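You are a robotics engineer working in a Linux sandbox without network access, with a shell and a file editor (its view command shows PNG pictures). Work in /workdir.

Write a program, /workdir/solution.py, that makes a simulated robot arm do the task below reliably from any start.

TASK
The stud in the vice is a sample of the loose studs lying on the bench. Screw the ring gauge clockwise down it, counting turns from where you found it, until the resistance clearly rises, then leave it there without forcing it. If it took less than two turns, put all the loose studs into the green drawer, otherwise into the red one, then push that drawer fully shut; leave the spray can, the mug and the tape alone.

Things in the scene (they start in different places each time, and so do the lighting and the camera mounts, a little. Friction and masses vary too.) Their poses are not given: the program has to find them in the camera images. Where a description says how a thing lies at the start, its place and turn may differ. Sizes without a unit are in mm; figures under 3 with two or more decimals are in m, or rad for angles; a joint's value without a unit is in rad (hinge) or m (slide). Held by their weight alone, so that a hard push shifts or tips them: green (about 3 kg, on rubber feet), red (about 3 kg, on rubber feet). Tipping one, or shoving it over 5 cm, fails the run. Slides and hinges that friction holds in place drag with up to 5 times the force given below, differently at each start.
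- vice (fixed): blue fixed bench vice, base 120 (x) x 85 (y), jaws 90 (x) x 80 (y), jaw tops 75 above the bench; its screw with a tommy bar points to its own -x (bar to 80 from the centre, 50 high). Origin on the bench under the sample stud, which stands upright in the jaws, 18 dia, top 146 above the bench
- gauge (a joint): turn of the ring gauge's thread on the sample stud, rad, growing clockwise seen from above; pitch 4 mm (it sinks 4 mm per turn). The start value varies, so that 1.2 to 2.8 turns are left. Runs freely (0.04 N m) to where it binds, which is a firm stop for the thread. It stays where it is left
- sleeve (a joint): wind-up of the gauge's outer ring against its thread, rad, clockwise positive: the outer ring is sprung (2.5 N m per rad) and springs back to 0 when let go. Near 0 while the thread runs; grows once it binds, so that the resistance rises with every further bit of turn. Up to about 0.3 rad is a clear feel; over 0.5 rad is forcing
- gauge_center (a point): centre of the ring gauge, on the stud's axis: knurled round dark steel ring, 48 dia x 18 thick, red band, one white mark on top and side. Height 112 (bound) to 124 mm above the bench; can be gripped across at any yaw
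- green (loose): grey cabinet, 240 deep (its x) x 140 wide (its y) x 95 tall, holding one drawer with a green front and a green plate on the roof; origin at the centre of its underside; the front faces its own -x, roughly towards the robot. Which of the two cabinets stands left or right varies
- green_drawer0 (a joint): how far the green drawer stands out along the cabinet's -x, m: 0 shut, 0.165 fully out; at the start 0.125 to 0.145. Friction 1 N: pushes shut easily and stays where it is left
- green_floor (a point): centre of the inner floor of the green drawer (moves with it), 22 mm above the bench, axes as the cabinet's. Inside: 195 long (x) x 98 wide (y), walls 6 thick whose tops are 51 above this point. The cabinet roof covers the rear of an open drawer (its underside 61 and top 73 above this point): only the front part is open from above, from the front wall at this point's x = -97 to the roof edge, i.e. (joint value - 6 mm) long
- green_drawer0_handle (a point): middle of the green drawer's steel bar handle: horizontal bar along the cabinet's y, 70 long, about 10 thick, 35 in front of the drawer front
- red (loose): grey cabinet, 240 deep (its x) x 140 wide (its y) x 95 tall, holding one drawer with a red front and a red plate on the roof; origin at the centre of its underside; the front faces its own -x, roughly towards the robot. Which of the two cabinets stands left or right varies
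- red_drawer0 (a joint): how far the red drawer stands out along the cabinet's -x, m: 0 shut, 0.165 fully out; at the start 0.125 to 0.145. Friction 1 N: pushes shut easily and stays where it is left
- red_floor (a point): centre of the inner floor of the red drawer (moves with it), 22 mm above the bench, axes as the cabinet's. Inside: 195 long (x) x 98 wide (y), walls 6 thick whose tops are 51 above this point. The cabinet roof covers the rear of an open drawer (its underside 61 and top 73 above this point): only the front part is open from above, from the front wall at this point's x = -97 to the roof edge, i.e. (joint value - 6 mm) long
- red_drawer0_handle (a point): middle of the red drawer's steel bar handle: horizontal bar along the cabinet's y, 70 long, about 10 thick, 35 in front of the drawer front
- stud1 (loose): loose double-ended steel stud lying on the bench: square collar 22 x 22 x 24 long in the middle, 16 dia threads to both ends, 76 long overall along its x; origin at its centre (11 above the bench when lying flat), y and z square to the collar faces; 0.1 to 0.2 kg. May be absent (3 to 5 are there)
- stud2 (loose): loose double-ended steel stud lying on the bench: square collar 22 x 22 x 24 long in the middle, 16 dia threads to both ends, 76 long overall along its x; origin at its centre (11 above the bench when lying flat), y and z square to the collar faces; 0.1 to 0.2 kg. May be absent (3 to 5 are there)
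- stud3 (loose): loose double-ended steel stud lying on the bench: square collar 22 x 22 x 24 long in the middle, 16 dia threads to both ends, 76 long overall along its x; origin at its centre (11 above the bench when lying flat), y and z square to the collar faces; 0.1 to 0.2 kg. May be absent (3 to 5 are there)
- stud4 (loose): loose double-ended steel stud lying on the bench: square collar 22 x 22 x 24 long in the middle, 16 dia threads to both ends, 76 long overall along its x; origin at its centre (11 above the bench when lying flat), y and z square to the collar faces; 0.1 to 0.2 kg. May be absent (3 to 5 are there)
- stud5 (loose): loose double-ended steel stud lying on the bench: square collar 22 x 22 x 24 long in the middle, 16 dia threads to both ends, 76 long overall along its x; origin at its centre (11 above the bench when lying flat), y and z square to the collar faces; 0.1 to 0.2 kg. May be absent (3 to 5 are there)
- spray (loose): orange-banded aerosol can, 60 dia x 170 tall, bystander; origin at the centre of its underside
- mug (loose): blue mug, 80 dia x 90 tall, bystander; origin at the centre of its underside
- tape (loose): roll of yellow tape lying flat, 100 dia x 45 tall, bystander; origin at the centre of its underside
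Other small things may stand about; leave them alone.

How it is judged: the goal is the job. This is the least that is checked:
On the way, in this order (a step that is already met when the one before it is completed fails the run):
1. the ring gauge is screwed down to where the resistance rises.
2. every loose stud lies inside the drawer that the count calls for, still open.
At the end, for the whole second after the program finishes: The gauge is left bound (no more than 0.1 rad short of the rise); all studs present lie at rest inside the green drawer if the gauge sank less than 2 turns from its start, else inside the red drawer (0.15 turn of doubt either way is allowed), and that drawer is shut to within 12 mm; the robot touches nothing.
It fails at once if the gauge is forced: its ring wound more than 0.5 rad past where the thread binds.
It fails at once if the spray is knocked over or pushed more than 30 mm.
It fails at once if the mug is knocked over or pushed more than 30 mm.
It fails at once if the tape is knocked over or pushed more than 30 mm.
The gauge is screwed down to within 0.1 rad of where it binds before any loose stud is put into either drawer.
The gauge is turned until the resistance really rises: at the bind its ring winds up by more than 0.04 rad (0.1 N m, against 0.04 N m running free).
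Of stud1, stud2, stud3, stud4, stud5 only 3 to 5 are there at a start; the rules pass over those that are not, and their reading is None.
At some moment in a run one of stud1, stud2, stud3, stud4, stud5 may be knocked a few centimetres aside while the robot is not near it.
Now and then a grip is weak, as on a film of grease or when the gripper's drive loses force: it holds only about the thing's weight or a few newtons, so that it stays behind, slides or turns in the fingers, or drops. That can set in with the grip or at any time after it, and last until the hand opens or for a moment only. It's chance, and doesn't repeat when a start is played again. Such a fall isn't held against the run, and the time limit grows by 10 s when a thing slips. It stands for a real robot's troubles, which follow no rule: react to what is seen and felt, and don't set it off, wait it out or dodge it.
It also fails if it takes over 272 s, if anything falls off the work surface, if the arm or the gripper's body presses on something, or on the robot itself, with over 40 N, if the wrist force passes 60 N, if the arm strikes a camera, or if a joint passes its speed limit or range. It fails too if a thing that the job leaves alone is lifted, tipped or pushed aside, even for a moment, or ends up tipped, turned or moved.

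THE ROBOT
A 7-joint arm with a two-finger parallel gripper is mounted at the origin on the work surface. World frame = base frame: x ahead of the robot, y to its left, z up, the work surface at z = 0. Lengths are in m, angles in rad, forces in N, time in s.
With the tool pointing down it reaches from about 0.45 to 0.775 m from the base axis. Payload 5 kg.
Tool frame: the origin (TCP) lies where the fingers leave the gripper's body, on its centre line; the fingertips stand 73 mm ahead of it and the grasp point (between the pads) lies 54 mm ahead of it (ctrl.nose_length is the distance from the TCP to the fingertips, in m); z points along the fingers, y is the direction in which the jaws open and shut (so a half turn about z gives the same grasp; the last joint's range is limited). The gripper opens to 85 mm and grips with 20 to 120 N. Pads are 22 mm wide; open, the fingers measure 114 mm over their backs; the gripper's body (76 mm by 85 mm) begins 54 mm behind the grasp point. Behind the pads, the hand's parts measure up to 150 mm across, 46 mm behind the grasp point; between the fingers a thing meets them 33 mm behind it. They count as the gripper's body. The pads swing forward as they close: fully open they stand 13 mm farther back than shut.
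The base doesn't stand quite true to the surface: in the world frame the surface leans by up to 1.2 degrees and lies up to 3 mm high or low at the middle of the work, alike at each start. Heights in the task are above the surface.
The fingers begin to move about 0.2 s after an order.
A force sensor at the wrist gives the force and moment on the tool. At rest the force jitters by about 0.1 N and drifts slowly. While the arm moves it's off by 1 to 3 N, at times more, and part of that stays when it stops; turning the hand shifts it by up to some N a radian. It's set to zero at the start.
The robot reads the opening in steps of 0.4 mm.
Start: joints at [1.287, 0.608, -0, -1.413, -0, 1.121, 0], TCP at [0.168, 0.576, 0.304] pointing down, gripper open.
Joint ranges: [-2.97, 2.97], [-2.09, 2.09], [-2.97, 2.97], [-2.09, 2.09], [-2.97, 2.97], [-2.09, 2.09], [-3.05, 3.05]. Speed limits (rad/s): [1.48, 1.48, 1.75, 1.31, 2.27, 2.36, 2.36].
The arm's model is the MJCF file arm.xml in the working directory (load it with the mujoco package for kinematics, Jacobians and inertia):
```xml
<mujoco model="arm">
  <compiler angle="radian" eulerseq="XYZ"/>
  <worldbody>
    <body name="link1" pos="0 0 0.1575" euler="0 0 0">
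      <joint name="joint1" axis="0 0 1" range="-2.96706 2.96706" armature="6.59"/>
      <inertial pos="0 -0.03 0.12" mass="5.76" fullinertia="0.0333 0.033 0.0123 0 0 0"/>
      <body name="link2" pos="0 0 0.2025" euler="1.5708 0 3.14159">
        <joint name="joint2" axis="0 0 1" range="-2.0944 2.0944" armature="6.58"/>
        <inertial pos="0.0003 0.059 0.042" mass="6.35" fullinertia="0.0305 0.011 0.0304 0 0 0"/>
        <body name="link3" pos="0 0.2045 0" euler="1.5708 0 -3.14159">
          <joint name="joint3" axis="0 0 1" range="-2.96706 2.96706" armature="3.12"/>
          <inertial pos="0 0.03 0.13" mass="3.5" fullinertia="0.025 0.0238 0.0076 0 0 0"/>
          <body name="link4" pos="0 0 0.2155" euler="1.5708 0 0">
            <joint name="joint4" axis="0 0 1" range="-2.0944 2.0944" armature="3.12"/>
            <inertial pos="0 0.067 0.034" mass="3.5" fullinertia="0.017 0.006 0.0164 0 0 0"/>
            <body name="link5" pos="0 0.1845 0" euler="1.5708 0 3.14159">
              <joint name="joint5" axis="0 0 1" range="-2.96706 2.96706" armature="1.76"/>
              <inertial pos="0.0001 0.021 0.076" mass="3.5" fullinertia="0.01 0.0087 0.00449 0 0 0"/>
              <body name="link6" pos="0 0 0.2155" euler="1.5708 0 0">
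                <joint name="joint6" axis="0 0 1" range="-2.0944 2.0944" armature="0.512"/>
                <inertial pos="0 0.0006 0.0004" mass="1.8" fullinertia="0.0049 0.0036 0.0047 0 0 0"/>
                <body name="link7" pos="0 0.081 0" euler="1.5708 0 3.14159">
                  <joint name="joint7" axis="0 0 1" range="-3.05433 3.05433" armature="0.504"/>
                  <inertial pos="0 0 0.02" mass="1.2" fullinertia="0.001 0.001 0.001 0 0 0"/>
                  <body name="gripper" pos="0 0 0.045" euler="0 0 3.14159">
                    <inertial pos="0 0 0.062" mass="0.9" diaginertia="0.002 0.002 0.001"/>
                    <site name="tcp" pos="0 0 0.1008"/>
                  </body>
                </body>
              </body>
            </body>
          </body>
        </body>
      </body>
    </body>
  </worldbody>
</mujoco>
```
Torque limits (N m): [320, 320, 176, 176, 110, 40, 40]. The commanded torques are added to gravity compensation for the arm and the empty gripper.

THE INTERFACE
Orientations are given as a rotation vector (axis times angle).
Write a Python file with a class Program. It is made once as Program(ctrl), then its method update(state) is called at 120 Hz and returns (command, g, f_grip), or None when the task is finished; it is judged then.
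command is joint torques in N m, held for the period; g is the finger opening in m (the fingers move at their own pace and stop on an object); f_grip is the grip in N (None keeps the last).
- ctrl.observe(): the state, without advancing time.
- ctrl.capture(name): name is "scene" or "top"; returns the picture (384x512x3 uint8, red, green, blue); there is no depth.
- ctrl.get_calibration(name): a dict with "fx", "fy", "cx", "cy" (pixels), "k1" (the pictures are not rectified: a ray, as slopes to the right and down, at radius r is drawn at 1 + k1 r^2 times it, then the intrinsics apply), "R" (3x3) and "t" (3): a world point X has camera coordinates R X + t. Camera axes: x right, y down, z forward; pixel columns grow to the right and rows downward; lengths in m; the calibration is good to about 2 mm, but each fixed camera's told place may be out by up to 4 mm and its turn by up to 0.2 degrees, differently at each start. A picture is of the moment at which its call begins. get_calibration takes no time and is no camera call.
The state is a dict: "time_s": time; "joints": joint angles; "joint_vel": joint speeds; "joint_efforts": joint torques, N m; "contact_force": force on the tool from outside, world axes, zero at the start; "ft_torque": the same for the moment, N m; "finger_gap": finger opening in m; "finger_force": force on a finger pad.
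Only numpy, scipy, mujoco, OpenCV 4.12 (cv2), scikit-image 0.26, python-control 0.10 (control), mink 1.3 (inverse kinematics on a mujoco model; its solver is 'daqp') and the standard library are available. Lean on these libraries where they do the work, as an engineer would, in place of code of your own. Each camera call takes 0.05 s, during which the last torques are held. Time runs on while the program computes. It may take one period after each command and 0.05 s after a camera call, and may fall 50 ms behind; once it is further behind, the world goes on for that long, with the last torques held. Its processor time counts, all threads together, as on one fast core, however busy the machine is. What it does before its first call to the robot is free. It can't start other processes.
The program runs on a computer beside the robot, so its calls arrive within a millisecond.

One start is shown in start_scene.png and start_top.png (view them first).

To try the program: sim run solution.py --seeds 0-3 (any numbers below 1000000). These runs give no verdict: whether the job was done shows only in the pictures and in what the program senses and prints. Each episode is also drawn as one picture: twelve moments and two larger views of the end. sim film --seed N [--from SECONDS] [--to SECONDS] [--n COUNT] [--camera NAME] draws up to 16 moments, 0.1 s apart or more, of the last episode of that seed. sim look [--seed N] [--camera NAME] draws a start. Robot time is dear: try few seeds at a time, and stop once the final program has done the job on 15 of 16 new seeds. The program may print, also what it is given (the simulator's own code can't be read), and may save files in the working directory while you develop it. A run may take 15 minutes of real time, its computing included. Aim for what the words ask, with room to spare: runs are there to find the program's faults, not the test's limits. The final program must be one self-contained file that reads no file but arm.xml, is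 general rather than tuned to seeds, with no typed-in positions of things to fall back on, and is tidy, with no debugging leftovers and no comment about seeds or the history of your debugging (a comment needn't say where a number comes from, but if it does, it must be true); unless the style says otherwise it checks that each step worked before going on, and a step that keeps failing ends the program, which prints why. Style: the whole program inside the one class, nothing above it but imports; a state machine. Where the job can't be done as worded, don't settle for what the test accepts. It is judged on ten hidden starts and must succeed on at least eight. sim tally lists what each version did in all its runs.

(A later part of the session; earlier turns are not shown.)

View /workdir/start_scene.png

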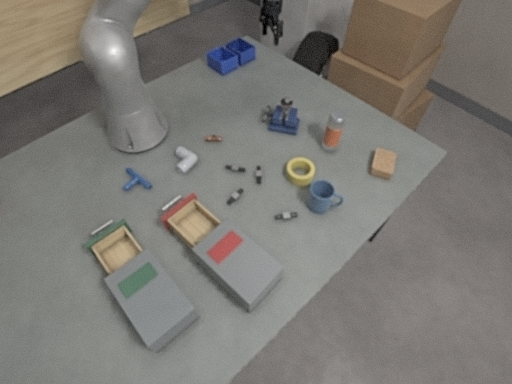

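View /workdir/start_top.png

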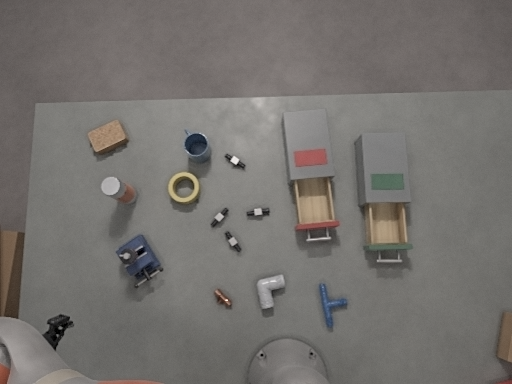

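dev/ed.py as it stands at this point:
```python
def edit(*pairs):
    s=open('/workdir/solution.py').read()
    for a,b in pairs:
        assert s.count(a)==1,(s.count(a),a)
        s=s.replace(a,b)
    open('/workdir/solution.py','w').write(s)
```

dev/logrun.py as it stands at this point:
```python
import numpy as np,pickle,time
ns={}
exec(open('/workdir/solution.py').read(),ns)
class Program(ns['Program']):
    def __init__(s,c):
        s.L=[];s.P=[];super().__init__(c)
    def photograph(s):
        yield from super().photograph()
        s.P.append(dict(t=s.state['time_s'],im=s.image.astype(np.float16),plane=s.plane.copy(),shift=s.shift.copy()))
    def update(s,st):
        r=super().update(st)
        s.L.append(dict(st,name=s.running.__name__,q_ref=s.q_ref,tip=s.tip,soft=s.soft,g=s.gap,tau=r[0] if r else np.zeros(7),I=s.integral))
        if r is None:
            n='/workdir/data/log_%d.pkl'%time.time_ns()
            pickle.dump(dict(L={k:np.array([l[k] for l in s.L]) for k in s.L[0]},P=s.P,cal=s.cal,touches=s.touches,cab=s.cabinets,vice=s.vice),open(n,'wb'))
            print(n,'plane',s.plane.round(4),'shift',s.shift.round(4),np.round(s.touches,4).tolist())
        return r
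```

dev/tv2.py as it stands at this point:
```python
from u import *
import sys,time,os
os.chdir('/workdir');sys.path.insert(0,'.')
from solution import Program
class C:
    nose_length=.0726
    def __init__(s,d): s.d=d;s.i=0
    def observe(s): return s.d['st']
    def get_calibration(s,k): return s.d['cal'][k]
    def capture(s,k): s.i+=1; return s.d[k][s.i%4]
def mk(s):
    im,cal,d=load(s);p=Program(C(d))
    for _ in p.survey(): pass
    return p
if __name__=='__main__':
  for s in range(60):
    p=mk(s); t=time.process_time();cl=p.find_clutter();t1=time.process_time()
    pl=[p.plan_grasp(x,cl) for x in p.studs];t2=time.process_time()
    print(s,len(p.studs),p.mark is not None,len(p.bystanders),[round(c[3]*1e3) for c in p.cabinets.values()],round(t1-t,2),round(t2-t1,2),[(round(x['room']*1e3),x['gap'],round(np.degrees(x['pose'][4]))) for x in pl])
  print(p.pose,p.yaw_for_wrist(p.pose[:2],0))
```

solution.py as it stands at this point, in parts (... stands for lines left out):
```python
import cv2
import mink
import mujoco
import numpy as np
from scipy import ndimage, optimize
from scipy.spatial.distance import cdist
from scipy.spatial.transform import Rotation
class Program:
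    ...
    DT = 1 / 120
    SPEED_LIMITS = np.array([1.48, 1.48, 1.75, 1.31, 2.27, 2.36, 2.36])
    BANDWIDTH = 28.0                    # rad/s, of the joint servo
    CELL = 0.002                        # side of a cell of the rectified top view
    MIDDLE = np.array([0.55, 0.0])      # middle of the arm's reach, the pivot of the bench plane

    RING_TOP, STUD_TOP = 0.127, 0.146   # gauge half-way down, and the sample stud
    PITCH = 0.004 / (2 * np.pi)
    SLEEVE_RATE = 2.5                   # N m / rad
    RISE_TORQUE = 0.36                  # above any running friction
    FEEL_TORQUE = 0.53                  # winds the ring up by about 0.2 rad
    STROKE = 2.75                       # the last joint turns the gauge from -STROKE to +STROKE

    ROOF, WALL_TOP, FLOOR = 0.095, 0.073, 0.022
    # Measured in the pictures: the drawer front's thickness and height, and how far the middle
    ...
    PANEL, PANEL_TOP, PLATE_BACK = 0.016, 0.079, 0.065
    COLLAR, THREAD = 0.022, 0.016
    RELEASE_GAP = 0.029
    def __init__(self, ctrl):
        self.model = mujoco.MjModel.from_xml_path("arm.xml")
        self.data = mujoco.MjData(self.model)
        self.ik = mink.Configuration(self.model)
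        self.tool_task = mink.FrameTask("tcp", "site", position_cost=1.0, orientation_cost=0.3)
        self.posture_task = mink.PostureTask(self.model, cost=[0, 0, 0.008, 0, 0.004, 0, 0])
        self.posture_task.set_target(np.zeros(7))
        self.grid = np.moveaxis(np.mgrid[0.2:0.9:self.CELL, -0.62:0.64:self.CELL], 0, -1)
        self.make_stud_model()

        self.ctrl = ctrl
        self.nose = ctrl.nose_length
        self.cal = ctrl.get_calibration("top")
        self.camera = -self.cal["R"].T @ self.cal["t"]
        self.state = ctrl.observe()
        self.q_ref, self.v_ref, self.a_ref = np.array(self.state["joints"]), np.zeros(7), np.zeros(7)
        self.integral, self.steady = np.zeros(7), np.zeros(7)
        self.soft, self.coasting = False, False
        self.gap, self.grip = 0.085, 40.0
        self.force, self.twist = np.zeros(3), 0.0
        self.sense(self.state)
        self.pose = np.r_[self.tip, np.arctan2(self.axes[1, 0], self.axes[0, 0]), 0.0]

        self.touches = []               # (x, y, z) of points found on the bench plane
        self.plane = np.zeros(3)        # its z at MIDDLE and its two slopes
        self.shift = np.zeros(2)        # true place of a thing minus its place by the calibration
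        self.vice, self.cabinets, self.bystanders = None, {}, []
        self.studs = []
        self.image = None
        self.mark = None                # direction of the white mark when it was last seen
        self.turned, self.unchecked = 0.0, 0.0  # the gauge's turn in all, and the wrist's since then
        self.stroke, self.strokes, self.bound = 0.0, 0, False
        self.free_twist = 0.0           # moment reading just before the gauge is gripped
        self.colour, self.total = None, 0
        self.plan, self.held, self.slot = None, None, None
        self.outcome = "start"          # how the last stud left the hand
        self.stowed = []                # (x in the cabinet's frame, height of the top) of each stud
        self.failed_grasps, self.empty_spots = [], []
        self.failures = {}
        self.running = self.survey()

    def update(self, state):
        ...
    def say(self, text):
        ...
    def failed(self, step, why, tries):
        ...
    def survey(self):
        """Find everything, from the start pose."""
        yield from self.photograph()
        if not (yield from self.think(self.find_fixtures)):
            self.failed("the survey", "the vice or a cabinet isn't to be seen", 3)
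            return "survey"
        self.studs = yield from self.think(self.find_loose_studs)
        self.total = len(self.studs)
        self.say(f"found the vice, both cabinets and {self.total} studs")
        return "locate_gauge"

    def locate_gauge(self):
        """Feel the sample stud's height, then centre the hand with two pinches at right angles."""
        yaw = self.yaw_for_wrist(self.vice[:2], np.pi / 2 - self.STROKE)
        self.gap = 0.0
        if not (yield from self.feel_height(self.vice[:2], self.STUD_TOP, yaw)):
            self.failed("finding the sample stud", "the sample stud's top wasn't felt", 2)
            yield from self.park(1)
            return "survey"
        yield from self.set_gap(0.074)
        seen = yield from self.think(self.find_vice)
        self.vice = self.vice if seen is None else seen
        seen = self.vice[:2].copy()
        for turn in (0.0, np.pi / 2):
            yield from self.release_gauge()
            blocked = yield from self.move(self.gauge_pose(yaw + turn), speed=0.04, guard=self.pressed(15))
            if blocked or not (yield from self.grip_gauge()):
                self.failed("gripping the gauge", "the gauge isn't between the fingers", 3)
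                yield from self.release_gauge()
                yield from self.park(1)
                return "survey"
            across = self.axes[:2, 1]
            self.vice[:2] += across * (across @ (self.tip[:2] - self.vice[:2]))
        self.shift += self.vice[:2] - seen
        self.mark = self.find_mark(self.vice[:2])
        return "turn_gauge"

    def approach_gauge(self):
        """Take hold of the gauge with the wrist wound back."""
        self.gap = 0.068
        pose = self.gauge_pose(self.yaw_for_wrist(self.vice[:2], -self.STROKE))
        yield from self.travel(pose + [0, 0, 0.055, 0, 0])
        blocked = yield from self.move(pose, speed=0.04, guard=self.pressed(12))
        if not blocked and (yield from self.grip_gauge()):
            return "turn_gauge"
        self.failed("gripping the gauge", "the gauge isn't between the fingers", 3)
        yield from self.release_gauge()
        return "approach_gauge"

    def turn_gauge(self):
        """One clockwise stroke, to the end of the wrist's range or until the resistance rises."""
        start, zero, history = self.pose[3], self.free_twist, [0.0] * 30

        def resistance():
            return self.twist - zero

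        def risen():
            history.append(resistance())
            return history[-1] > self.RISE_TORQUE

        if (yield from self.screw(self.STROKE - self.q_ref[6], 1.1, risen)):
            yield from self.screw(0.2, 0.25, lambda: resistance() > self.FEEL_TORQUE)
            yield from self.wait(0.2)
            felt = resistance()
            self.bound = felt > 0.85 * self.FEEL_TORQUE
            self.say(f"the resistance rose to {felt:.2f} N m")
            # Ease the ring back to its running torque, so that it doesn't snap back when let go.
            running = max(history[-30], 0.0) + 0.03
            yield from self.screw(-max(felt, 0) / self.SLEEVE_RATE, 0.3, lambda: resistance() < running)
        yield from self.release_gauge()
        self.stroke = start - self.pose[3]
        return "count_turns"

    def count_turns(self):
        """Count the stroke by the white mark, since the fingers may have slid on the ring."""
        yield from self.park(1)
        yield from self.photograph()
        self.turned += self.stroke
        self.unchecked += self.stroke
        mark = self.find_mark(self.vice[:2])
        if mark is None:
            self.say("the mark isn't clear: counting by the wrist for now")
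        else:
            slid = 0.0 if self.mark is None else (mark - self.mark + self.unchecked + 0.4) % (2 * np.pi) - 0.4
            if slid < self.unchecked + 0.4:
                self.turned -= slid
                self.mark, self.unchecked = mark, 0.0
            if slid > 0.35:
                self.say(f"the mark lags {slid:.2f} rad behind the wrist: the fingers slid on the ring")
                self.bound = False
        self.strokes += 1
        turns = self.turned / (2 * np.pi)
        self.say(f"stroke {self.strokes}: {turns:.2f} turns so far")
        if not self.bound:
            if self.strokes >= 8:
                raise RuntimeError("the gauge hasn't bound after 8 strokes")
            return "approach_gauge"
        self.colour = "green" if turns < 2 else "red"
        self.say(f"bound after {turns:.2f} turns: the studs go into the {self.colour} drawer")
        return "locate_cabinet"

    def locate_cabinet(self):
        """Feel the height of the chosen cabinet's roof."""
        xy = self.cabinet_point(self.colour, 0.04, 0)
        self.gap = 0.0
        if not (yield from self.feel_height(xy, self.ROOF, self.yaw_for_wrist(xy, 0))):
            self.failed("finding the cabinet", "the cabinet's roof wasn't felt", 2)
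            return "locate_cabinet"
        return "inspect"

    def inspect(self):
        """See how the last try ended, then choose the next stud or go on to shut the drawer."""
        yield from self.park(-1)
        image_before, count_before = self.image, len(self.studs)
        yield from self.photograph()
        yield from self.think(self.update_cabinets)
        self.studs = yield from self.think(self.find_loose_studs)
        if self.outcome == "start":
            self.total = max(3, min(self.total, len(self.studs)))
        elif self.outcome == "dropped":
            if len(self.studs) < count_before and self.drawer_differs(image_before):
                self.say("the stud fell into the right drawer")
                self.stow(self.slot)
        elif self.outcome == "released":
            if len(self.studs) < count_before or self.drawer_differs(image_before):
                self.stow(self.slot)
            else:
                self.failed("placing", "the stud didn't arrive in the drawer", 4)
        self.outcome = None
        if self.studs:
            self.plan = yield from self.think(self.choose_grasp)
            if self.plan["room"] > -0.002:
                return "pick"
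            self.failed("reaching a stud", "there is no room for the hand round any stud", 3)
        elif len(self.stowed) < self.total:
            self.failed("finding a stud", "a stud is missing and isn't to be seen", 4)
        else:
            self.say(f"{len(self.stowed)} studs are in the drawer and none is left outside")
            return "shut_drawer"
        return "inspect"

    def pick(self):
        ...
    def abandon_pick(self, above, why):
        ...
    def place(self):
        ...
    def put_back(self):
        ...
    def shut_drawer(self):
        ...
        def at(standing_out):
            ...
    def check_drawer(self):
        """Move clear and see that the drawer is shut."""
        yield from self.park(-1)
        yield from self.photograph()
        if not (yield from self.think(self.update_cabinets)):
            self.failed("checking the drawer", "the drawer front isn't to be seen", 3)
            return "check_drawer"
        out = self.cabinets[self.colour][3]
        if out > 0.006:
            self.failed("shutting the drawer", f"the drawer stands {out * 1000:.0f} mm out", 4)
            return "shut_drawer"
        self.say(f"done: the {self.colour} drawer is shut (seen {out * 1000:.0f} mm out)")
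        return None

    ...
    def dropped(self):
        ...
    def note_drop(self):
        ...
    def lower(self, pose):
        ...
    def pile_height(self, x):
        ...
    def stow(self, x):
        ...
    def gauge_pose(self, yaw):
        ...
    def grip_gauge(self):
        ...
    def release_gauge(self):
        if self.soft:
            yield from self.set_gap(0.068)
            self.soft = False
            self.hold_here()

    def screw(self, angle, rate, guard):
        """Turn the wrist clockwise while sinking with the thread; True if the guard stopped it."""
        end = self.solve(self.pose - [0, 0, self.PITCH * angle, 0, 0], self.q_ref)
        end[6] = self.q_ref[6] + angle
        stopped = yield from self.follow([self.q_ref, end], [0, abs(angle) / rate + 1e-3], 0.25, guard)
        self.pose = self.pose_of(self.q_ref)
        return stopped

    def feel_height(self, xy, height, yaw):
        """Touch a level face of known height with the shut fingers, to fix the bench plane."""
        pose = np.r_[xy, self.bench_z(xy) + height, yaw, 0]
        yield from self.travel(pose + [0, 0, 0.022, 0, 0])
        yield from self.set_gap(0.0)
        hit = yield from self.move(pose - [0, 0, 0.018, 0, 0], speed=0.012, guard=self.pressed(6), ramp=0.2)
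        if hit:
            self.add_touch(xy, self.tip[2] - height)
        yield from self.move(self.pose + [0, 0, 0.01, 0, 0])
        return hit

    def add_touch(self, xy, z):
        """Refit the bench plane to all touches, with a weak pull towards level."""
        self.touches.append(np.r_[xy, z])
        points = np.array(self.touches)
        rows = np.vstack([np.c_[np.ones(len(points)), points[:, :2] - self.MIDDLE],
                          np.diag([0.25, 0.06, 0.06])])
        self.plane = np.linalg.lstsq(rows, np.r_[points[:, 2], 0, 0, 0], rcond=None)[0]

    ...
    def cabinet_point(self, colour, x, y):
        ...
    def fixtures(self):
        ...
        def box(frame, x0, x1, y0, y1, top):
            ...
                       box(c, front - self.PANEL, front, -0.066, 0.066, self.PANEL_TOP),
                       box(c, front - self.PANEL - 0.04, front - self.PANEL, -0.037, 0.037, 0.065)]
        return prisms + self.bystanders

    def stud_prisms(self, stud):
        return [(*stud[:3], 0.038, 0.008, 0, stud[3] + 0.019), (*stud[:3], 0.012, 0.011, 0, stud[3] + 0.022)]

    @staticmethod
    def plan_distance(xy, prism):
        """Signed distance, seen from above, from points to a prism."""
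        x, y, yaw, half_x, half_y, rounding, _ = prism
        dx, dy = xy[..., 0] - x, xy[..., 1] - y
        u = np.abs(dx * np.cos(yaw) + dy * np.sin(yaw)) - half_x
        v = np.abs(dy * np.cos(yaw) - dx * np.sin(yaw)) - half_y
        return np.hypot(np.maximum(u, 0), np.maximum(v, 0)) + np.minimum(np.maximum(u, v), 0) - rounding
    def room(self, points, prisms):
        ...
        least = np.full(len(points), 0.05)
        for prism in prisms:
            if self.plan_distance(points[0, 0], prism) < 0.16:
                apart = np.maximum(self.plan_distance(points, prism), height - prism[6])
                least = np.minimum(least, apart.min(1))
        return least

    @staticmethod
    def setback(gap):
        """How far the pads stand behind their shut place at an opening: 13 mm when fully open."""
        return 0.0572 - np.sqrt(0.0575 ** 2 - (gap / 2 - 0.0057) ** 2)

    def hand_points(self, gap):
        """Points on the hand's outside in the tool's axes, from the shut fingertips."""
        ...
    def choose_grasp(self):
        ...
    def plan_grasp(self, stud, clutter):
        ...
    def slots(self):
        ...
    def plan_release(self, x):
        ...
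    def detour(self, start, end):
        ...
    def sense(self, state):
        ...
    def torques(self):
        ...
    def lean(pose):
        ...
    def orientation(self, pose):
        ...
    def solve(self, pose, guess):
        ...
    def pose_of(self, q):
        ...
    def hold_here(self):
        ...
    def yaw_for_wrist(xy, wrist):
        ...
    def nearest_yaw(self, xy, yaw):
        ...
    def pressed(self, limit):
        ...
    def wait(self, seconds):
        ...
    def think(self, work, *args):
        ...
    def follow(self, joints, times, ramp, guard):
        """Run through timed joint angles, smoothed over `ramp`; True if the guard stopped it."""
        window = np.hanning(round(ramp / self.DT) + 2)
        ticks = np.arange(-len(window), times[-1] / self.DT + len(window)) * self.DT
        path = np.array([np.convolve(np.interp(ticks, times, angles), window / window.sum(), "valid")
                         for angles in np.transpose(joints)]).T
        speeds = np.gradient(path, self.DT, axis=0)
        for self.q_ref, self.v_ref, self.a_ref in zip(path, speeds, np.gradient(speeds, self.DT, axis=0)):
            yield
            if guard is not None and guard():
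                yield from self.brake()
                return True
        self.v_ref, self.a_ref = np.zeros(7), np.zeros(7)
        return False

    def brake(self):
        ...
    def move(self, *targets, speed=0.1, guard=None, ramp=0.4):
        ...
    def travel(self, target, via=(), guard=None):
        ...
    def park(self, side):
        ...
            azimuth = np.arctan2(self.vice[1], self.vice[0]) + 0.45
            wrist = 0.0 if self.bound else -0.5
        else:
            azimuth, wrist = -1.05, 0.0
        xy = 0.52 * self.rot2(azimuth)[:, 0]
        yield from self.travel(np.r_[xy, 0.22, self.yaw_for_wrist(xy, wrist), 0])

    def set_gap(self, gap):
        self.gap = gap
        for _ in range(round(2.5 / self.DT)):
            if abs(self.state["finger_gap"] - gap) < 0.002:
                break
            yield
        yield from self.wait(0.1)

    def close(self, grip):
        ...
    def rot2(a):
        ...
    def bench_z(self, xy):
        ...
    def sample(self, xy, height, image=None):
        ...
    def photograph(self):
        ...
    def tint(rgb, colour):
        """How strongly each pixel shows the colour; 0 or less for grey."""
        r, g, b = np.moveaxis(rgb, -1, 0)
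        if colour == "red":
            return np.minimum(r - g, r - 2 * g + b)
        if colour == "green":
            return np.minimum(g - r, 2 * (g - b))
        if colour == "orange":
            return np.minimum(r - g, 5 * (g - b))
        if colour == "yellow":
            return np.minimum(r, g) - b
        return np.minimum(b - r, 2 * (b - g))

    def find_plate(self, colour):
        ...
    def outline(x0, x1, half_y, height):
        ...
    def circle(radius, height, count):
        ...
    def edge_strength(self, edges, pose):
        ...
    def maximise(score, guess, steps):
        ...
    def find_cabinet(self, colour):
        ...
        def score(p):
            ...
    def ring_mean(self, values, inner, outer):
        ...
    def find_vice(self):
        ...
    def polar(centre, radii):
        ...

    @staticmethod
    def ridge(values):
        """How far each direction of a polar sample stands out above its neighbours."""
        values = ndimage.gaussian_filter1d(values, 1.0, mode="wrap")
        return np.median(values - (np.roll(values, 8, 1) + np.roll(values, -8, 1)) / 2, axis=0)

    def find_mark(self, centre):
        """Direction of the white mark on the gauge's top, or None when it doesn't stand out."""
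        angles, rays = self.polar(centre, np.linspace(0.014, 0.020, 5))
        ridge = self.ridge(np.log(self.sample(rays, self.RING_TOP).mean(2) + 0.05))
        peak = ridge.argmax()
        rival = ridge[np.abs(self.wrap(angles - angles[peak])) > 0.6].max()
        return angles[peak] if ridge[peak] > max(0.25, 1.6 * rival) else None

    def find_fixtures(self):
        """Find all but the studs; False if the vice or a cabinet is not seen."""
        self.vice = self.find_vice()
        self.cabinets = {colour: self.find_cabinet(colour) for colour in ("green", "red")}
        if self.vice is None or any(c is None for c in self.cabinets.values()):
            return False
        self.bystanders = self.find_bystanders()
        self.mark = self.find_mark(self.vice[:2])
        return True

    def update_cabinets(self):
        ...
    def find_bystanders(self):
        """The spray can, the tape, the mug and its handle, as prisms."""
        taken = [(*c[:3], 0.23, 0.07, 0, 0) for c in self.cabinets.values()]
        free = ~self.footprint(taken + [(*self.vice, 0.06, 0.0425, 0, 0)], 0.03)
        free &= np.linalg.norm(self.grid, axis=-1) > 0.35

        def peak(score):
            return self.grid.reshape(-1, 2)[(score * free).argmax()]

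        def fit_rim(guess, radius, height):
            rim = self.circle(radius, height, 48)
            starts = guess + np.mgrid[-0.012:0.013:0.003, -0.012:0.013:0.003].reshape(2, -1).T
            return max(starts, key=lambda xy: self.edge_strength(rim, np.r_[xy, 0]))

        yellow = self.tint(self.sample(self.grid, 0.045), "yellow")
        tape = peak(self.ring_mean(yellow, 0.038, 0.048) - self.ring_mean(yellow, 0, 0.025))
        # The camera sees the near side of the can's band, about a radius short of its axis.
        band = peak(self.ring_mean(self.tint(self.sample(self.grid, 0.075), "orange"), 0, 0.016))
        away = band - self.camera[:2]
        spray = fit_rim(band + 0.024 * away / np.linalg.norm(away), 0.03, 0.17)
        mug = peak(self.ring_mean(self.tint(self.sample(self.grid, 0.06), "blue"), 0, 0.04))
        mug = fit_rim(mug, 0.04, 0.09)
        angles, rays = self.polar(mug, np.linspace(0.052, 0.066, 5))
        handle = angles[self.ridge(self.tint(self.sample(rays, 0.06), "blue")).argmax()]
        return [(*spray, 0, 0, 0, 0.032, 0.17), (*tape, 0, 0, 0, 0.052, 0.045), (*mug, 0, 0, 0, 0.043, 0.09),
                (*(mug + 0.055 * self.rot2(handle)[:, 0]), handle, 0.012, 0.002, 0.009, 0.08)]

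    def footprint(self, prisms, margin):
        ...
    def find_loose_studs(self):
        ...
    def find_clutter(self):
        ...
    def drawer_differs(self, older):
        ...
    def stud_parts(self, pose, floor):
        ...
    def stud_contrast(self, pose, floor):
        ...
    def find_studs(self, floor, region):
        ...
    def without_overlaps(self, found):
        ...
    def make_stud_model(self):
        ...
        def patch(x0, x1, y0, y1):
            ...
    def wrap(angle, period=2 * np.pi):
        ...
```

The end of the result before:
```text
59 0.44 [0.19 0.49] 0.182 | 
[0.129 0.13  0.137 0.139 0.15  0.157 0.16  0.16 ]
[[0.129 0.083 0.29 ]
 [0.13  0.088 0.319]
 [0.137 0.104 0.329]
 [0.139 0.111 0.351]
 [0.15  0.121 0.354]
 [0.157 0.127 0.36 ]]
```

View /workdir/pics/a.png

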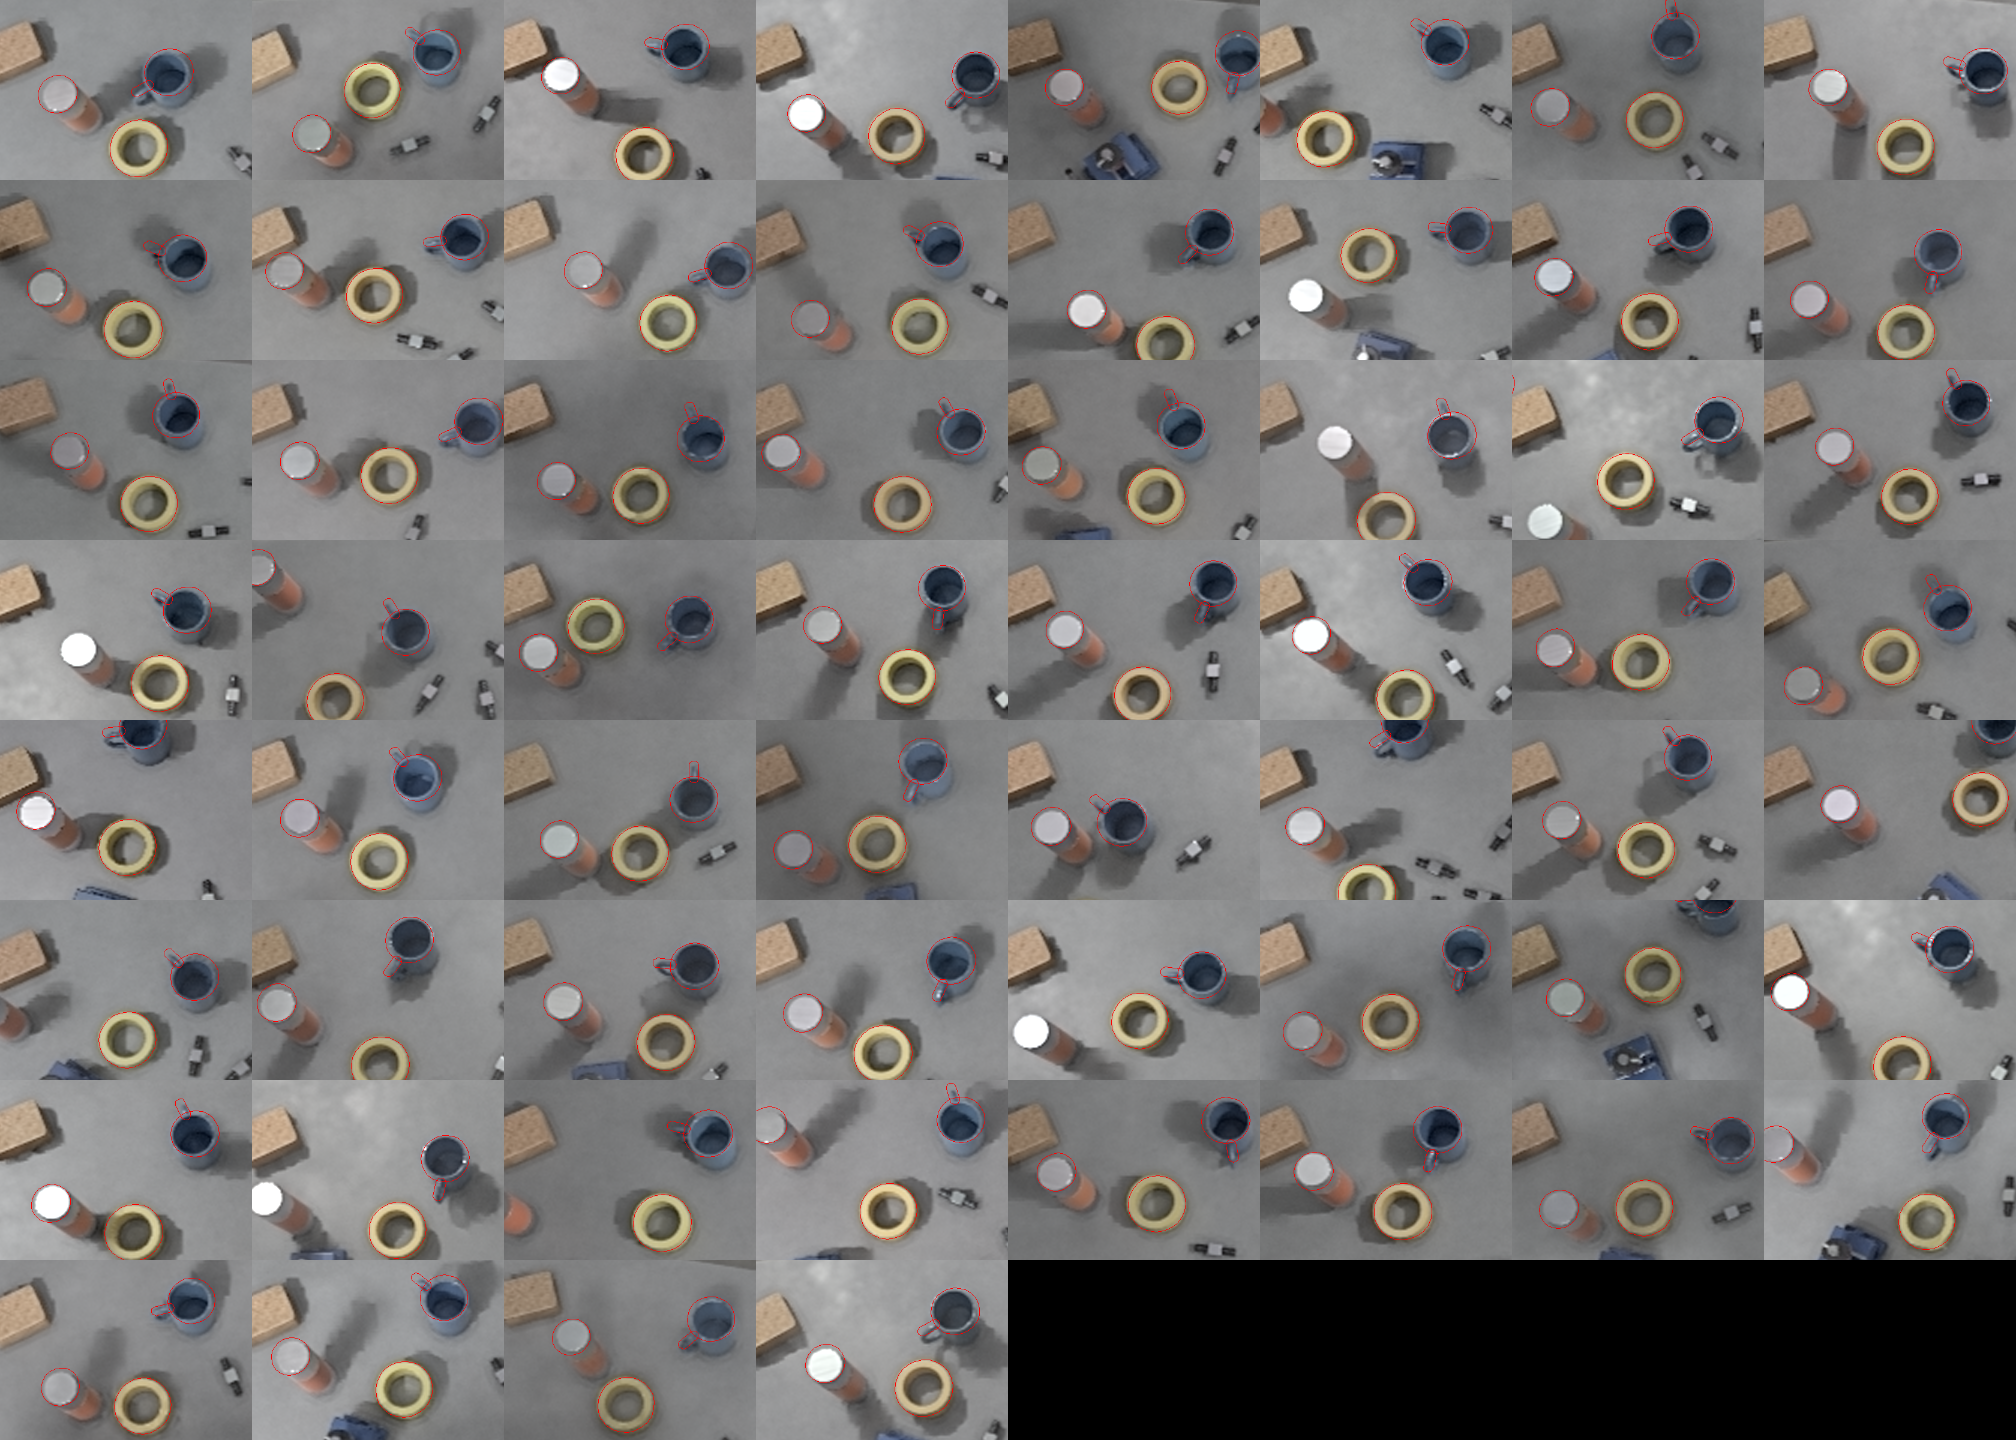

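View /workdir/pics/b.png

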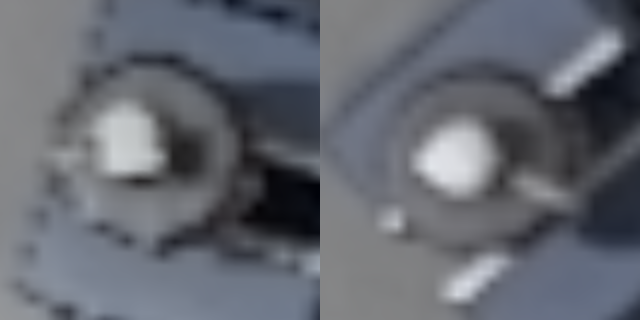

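```bash
cd /workdir/dev; python - <<'E'
from ed import edit
s=open('../solution.py').read()
def between(a,b): return s[s.index(a):s.index(b)]
edit((between('    def locate_gauge','    def locate_cabinet'),'''    def locate_gauge(self):
        """Feel the sample stud's height, then centre the hand with two pinches at right angles."""
        yaw = self.yaw_for_wrist(self.vice[:2], np.pi / 2 - self.STROKE)
        if not (yield from self.feel_plane(self.vice[:2], self.STUD_TOP, yaw)):
            self.failed("finding the sample stud", "the sample stud's top wasn't felt", 3)
            yield from self.park()
            return "survey"
        yield from self.set_gap(0.074)
        seen = yield from self.think(self.find_vice)
        if seen is not None:
            self.vice = seen
        seen = self.vice[:2].copy()
        for turn in (0.0, np.pi / 2):
            blocked = yield from self.move(self.gauge_pose(yaw + turn), speed=0.04, guard=self.pressed(15))
            held = not blocked and (yield from self.grip_gauge())
            across = self.axes[:2, 1]
            offset = across * (across @ (self.tip[:2] - self.vice[:2]))
            yield from self.release_gauge()
            if not held:
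                self.failed("gripping the gauge", "the gauge isn't between the fingers", 3)
                yield from self.park()
                return "survey"
            self.vice[:2] += offset
        self.shift += self.vice[:2] - seen
        self.ring_start = yield from self.feel_ring()
        return "grip_for_stroke"

    def grip_for_stroke(self):
        """Wind the wrist back and take hold of the gauge."""
        yield from self.set_gap(self.RING_GAP)
        pose = self.gauge_pose(self.yaw_for_wrist(self.vice[:2], -self.STROKE))
        blocked = yield from self.move(pose, speed=0.04, guard=self.pressed(20))
        if not blocked and (yield from self.grip_gauge()):
            return "turn_gauge"
        self.failed("gripping the gauge", "the gauge isn't between the fingers", 3)
        yield from self.release_gauge()
        return "grip_for_stroke"

    def turn_gauge(self):
        """One clockwise stroke, to the end of the wrist's range or until the resistance rises."""
        start, history, bound = self.pose[3], [0.0] * 30, False

        def resistance():
            return self.twist - self.free_twist

        def risen():
            history.append(resistance())
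            return history[-1] > self.RISE_TORQUE

        if (yield from self.screw(self.STROKE - self.q_ref[6], 1.1, risen)):
            yield from self.screw(0.2, 0.25, lambda: resistance() > self.FEEL_TORQUE)
            yield from self.wait(0.2)
            felt, wound_at = resistance(), self.pose[3]
            self.say(f"the resistance rose to {felt:.2f} N m")
            # Ease the ring back to its running torque, so that it doesn't snap back when let go.
            running = max(history[-30], 0.0) + 0.03
            yield from self.screw(-max(felt, 0) / self.SLEEVE_RATE, 0.3, lambda: resistance() < running)
            eased = self.pose[3] - wound_at > 0.7 * (felt - running) / self.SLEEVE_RATE
            bound = felt > 0.85 * self.FEEL_TORQUE and eased
        yield from self.release_gauge()
        self.turned += start - self.pose[3]
        self.strokes += 1
        if bound:
            return "count_turns"
        if self.strokes >= 8:
            raise RuntimeError("the gauge hasn't bound after 8 strokes")
        return "grip_for_stroke"

    def count_turns(self):
        """Check the wrist's count against how far the ring has sunk, as the fingers may have slid."""
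        by_wrist = self.turned / (2 * np.pi)
        by_depth = (self.ring_start - (yield from self.feel_ring())) / self.PITCH
        turns = by_wrist if abs(by_wrist - by_depth) < 0.08 else by_depth
        self.colour = "green" if turns < 2 else "red"
        self.say(f"bound after {turns:.2f} turns ({by_wrist:.2f} by the wrist, {by_depth:.2f} by depth): "
                 f"the studs go into the {self.colour} drawer")
        return "locate_cabinet"

'''),
('''        self.gap = 0.0
        if not (yield from self.feel_height(xy, self.ROOF''','''        if not (yield from self.feel_plane(xy, self.ROOF'''),
(between('    def feel_height','    def add_touch'),'''    def feel_plane(self, xy, height, yaw):
        """Touch a level face of known height with the shut fingers, to fix the bench plane."""
        pose = np.r_[xy, self.bench_z(xy) + height, yaw, 0]
        yield from self.travel(pose + [0, 0, 0.022, 0, 0])
        z = yield from self.feel_down(0.0, 0.04, 0.012)
        if z is not None:
            self.add_touch(xy, z - height)
        return z is not None

    def feel_ring(self):
        """The z at which the fingertips, astride the sample stud, meet the top of the ring."""
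        pose = self.gauge_pose(self.yaw_for_wrist(self.vice[:2], -self.STROKE)) + [0, 0, 0.041, 0, 0]
        for _ in range(3):
            yield from self.move(np.r_[pose[:3], self.pose[3:]], pose)
            z = yield from self.feel_down(0.028, 0.023, 0.008)
            if z is not None and z < pose[2] - 0.002:
                return z
            yield from self.set_gap(self.RING_GAP)
        raise RuntimeError("the top of the gauge wasn't felt")

    def feel_down(self, gap, depth, speed):
        """Sink until the fingertips touch, and come back up; returns the z of the touch, or None."""
        start = self.pose.copy()
        yield from self.set_gap(gap)
        hit = yield from self.move(start - [0, 0, depth, 0, 0], speed=speed, guard=self.pressed(6), ramp=0.2)
        z = self.tip[2] if hit else None
        yield from self.move(start)
        return z

'''),
('yield from self.set_gap(0.068)','yield from self.set_gap(self.RING_GAP)'),
('PITCH = 0.004 / (2 * np.pi)','PITCH = 0.004\n    RING_GAP = 0.066                    # opening that clears the ring'),
('self.PITCH * angle, 0, 0]','self.PITCH * angle / (2 * np.pi), 0, 0]'),
(between('    def park','    def set_gap'),'''    def park(self):
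        """Swing to the right, out of the top camera's view of the work."""
        xy = 0.52 * self.rot2(-1.05)[:, 0]
        yield from self.travel(np.r_[xy, 0.22, self.yaw_for_wrist(xy, 0), 0])

'''),
(between('    def find_mark','    def find_fixtures'),''),
('        self.mark = self.find_mark(self.vice[:2])\n        return True','        return True'),
(between('        self.mark = None ','        self.free_twist = 0.0'),'''        self.ring_start = None          # z of the ring's top before it is turned
        self.turned, self.strokes = 0.0, 0
'''),
(between('    @staticmethod\n    def polar','    def find_mark'),''),
('''        angles, rays = self.polar(mug, np.linspace(0.052, 0.066, 5))
        handle = angles[self.ridge(self.tint(self.sample(rays, 0.06), "blue")).argmax()]
''','''        # The handle is the direction that is bluer than its neighbours just outside the rim.
        angles = np.radians(np.arange(0, 360, 3))
        rays = mug + np.linspace(0.052, 0.066, 5)[:, None, None] * np.c_[np.cos(angles), np.sin(angles)]
        blue = ndimage.gaussian_filter1d(self.tint(self.sample(rays, 0.06), "blue"), 1.0, mode="wrap")
        handle = angles[np.median(2 * blue - np.roll(blue, 8, 1) - np.roll(blue, -8, 1), axis=0).argmax()]
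'''),
('''        if colour == "orange":
            return np.minimum(r - g, 5 * (g - b))
''',''),
('0.075), "orange")','0.075), "red")'),
('''"""Find everything, from the start pose."""''','''"""Find everything, with the arm out of the way."""'''),
)
s=open('../solution.py').read().replace('self.park(-1)','self.park()');open('../solution.py','w').write(s)
E
sed -i 's/p.mark is not None,//' tv2.py; sed -i 's/park(-1)/park()/' tk.py
python - <<'E' | grep -v found
from tv2 import *
T=[];D=[]
for s in range(60):
    p=mk(s)
    big=cv2.resize(p.image*130,None,fx=3,fy=3,interpolation=cv2.INTER_CUBIC)
    for b in p.bystanders:
        e=p.circle(b[5],b[6],24); e[:,0]+=np.sign(e[:,0])*b[3]
        X=np.c_[e[:,:2]@p.rot2(b[2]).T+b[:2],e[:,2]]
        cv2.polylines(big,[((proj(p.cal,X)+.5)*3).astype(np.int32)],True,(255,0,0),2)
    c=(proj(p.cal,np.r_[p.bystanders[0][:2],.12])*3).astype(int);T.append(big[c[1]-60:c[1]+60,c[0]-60:c[0]+60])
    D.append(np.linalg.norm(p.vice[:2]-p.bystanders[0][:2]))
print(np.sort(D)[:8].round(3),np.argsort(D)[:8])
save('a',T,12)
E
cd ..; rm data/log_*; time sim run dev/logrun.py --seeds 3,7,20,22
```

View /workdir/pics/a.png

```text
[0.13  0.131 0.133 0.135 0.137 0.139 0.141 0.15 ] [ 4 54 49 22 46 42 13 20]
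seed 3: ran (177.55 s, 3.72 s of it while the program computed)
  peaks (forces smoothed over 0.04 s; joint_speed as a share of its limit): {'wrist_N': 11.44, 'joint_speed': 0.72}
  printed:
    [  1.4 s] found the vice, both cabinets and 5 studs
    [ 44.3 s] the resistance rose to 0.53 N m
    [ 50.3 s] bound after 1.87 turns (1.87 by the wrist, 1.86 by depth): the studs go into the green drawer
    [ 71.2 s] let go of a stud about 5 mm above its place
    [ 87.5 s] let go of a stud about 4 mm above its place
    [102.1 s] let go of a stud about 22 mm above its place
    [116.5 s] let go of a stud about 4 mm above its place
    [126.3 s] the fingers closed to 13 mm: the stud isn't as it was seen
    [136.8 s] the fingers closed to 13 mm: the stud isn't as it was seen
    [147.2 s] the fingers closed to 13 mm: the stud isn't as it was seen
    [161.8 s] let go of a stud about 3 mm above its place
    [164.8 s] 5 studs are in the drawer and none is left outside
    [176.1 s] done: the green drawer is shut (seen -2 mm out)
    /workdir/data/log_1799223315753222514.pkl plane [ 0.0021 -0.0098  0.0006] shift [-0.0006  0.0016] [[0.4973, 0.2139, 0.0028], [0.5528, -0.386, 0.0019], [0.5932, 0.1417, 0.0018], [0.7052, -0.026, 0.0004], [0.4901, 0.0698, 0.0029], [0.5266, 0.036, 0.0024]]
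seed 7: ran (148.66 s, 2.69 s of it while the program computed)
  peaks (forces smoothed over 0.04 s; joint_speed as a share of its limit): {'wrist_N': 11.66, 'joint_speed': 0.72}
  printed:
    [  1.4 s] found the vice, both cabinets and 5 studs
    [ 45.1 s] the resistance rose to 0.52 N m
    [ 51.9 s] bound after 2.10 turns (2.10 by the wrist, 2.09 by depth): the studs go into the red drawer
    [ 72.0 s] let go of a stud about 4 mm above its place
    [ 87.6 s] let go of a stud about 4 mm above its place
    [102.6 s] let go of a stud about 22 mm above its place
    [117.4 s] let go of a stud about 4 mm above its place
    [131.9 s] let go of a stud about 1 mm above its place
    [135.4 s] 5 studs are in the drawer and none is left outside
    [147.2 s] done: the red drawer is shut (seen -3 mm out)
    /workdir/data/log_1799223287684378618.pkl plane [ 0.0022 -0.012   0.0006] shift [0.0022 0.0031] [[0.457, 0.3225, 0.0033], [0.6174, -0.1798, 0.0013], [0.6564, 0.0004, 0.0008], [0.6445, 0.0715, 0.0011], [0.4586, 0.0835, 0.0033], [0.3422, 0.2349, 0.0051], [0.4928, 0.1591, 0.0029]]
seed 20: ran (142.46 s, 2.18 s of it while the program computed)
  peaks (forces smoothed over 0.04 s; joint_speed as a share of its limit): {'wrist_N': 12.32, 'joint_speed': 0.72}
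  printed:
    [  1.4 s] found the vice, both cabinets and 4 studs
    [ 54.1 s] the resistance rose to 0.52 N m
    [ 60.0 s] bound after 2.70 turns (2.70 by the wrist, 2.68 by depth): the studs go into the red drawer
    [ 80.5 s] let go of a stud about 3 mm above its place
    [ 95.9 s] let go of a stud about 5 mm above its place
    [111.2 s] let go of a stud about 22 mm above its place
    [125.3 s] let go of a stud about 3 mm above its place
    [128.4 s] 4 studs are in the drawer and none is left outside
    [141.0 s] done: the red drawer is shut (seen -1 mm out)
    /workdir/data/log_1799223277924220767.pkl plane [ 0.0021 -0.0048  0.0011] shift [0.0019 0.0054] [[0.5109, 0.433, 0.0029], [0.5859, -0.3713, 0.0016], [0.5031, 0.0637, 0.0027], [0.5469, -0.0019, 0.002], [0.5643, 0.1582, 0.002]]
seed 22: ran (160.52 s, 3.26 s of it while the program computed)
  peaks (forces smoothed over 0.04 s; joint_speed as a share of its limit): {'wrist_N': 11.79, 'joint_speed': 0.72}
  printed:
    [  1.4 s] found the vice, both cabinets and 5 studs
    [ 46.0 s] the resistance rose to 0.53 N m
    [ 53.6 s] bound after 2.28 turns (2.28 by the wrist, 2.27 by depth): the studs go into the red drawer
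    [ 68.1 s] the stud slipped out of the fingers
    [ 85.0 s] let go of a stud about 4 mm above its place
    [100.5 s] let go of a stud about 4 mm above its place
    [115.8 s] let go of a stud about 22 mm above its place
    [130.6 s] let go of a stud about 4 mm above its place
    [144.4 s] let go of a stud about 2 mm above its place
    [147.5 s] 5 studs are in the drawer and none is left outside
    [159.1 s] done: the red drawer is shut (seen -2 mm out)
    /workdir/data/log_1799223303547779124.pkl plane [ 0.0021 -0.0098  0.0008] shift [0.0001 0.0017] [[0.4665, 0.3772, 0.0033], [0.5351, -0.3303, 0.0021], [0.6011, 0.08, 0.0017], [0.6101, 0.2666, 0.0018], [0.5999, 0.0811, 0.0017], [0.3389, 0.2506, 0.0045], [0.5192, 0.1582, 0.0026], [0.5096, -0.0226, 0.0025]]
seed 3 drawn, picture: /workdir/pics/film_69_3.png
seed 7 drawn, picture: /workdir/pics/film_69_7.png
seed 20 drawn, picture: /workdir/pics/film_69_20.png
seed 22 drawn, picture: /workdir/pics/film_69_22.png
4 run

real	2m51.333s
user	0m0.019s
sys	0m0.008s
```

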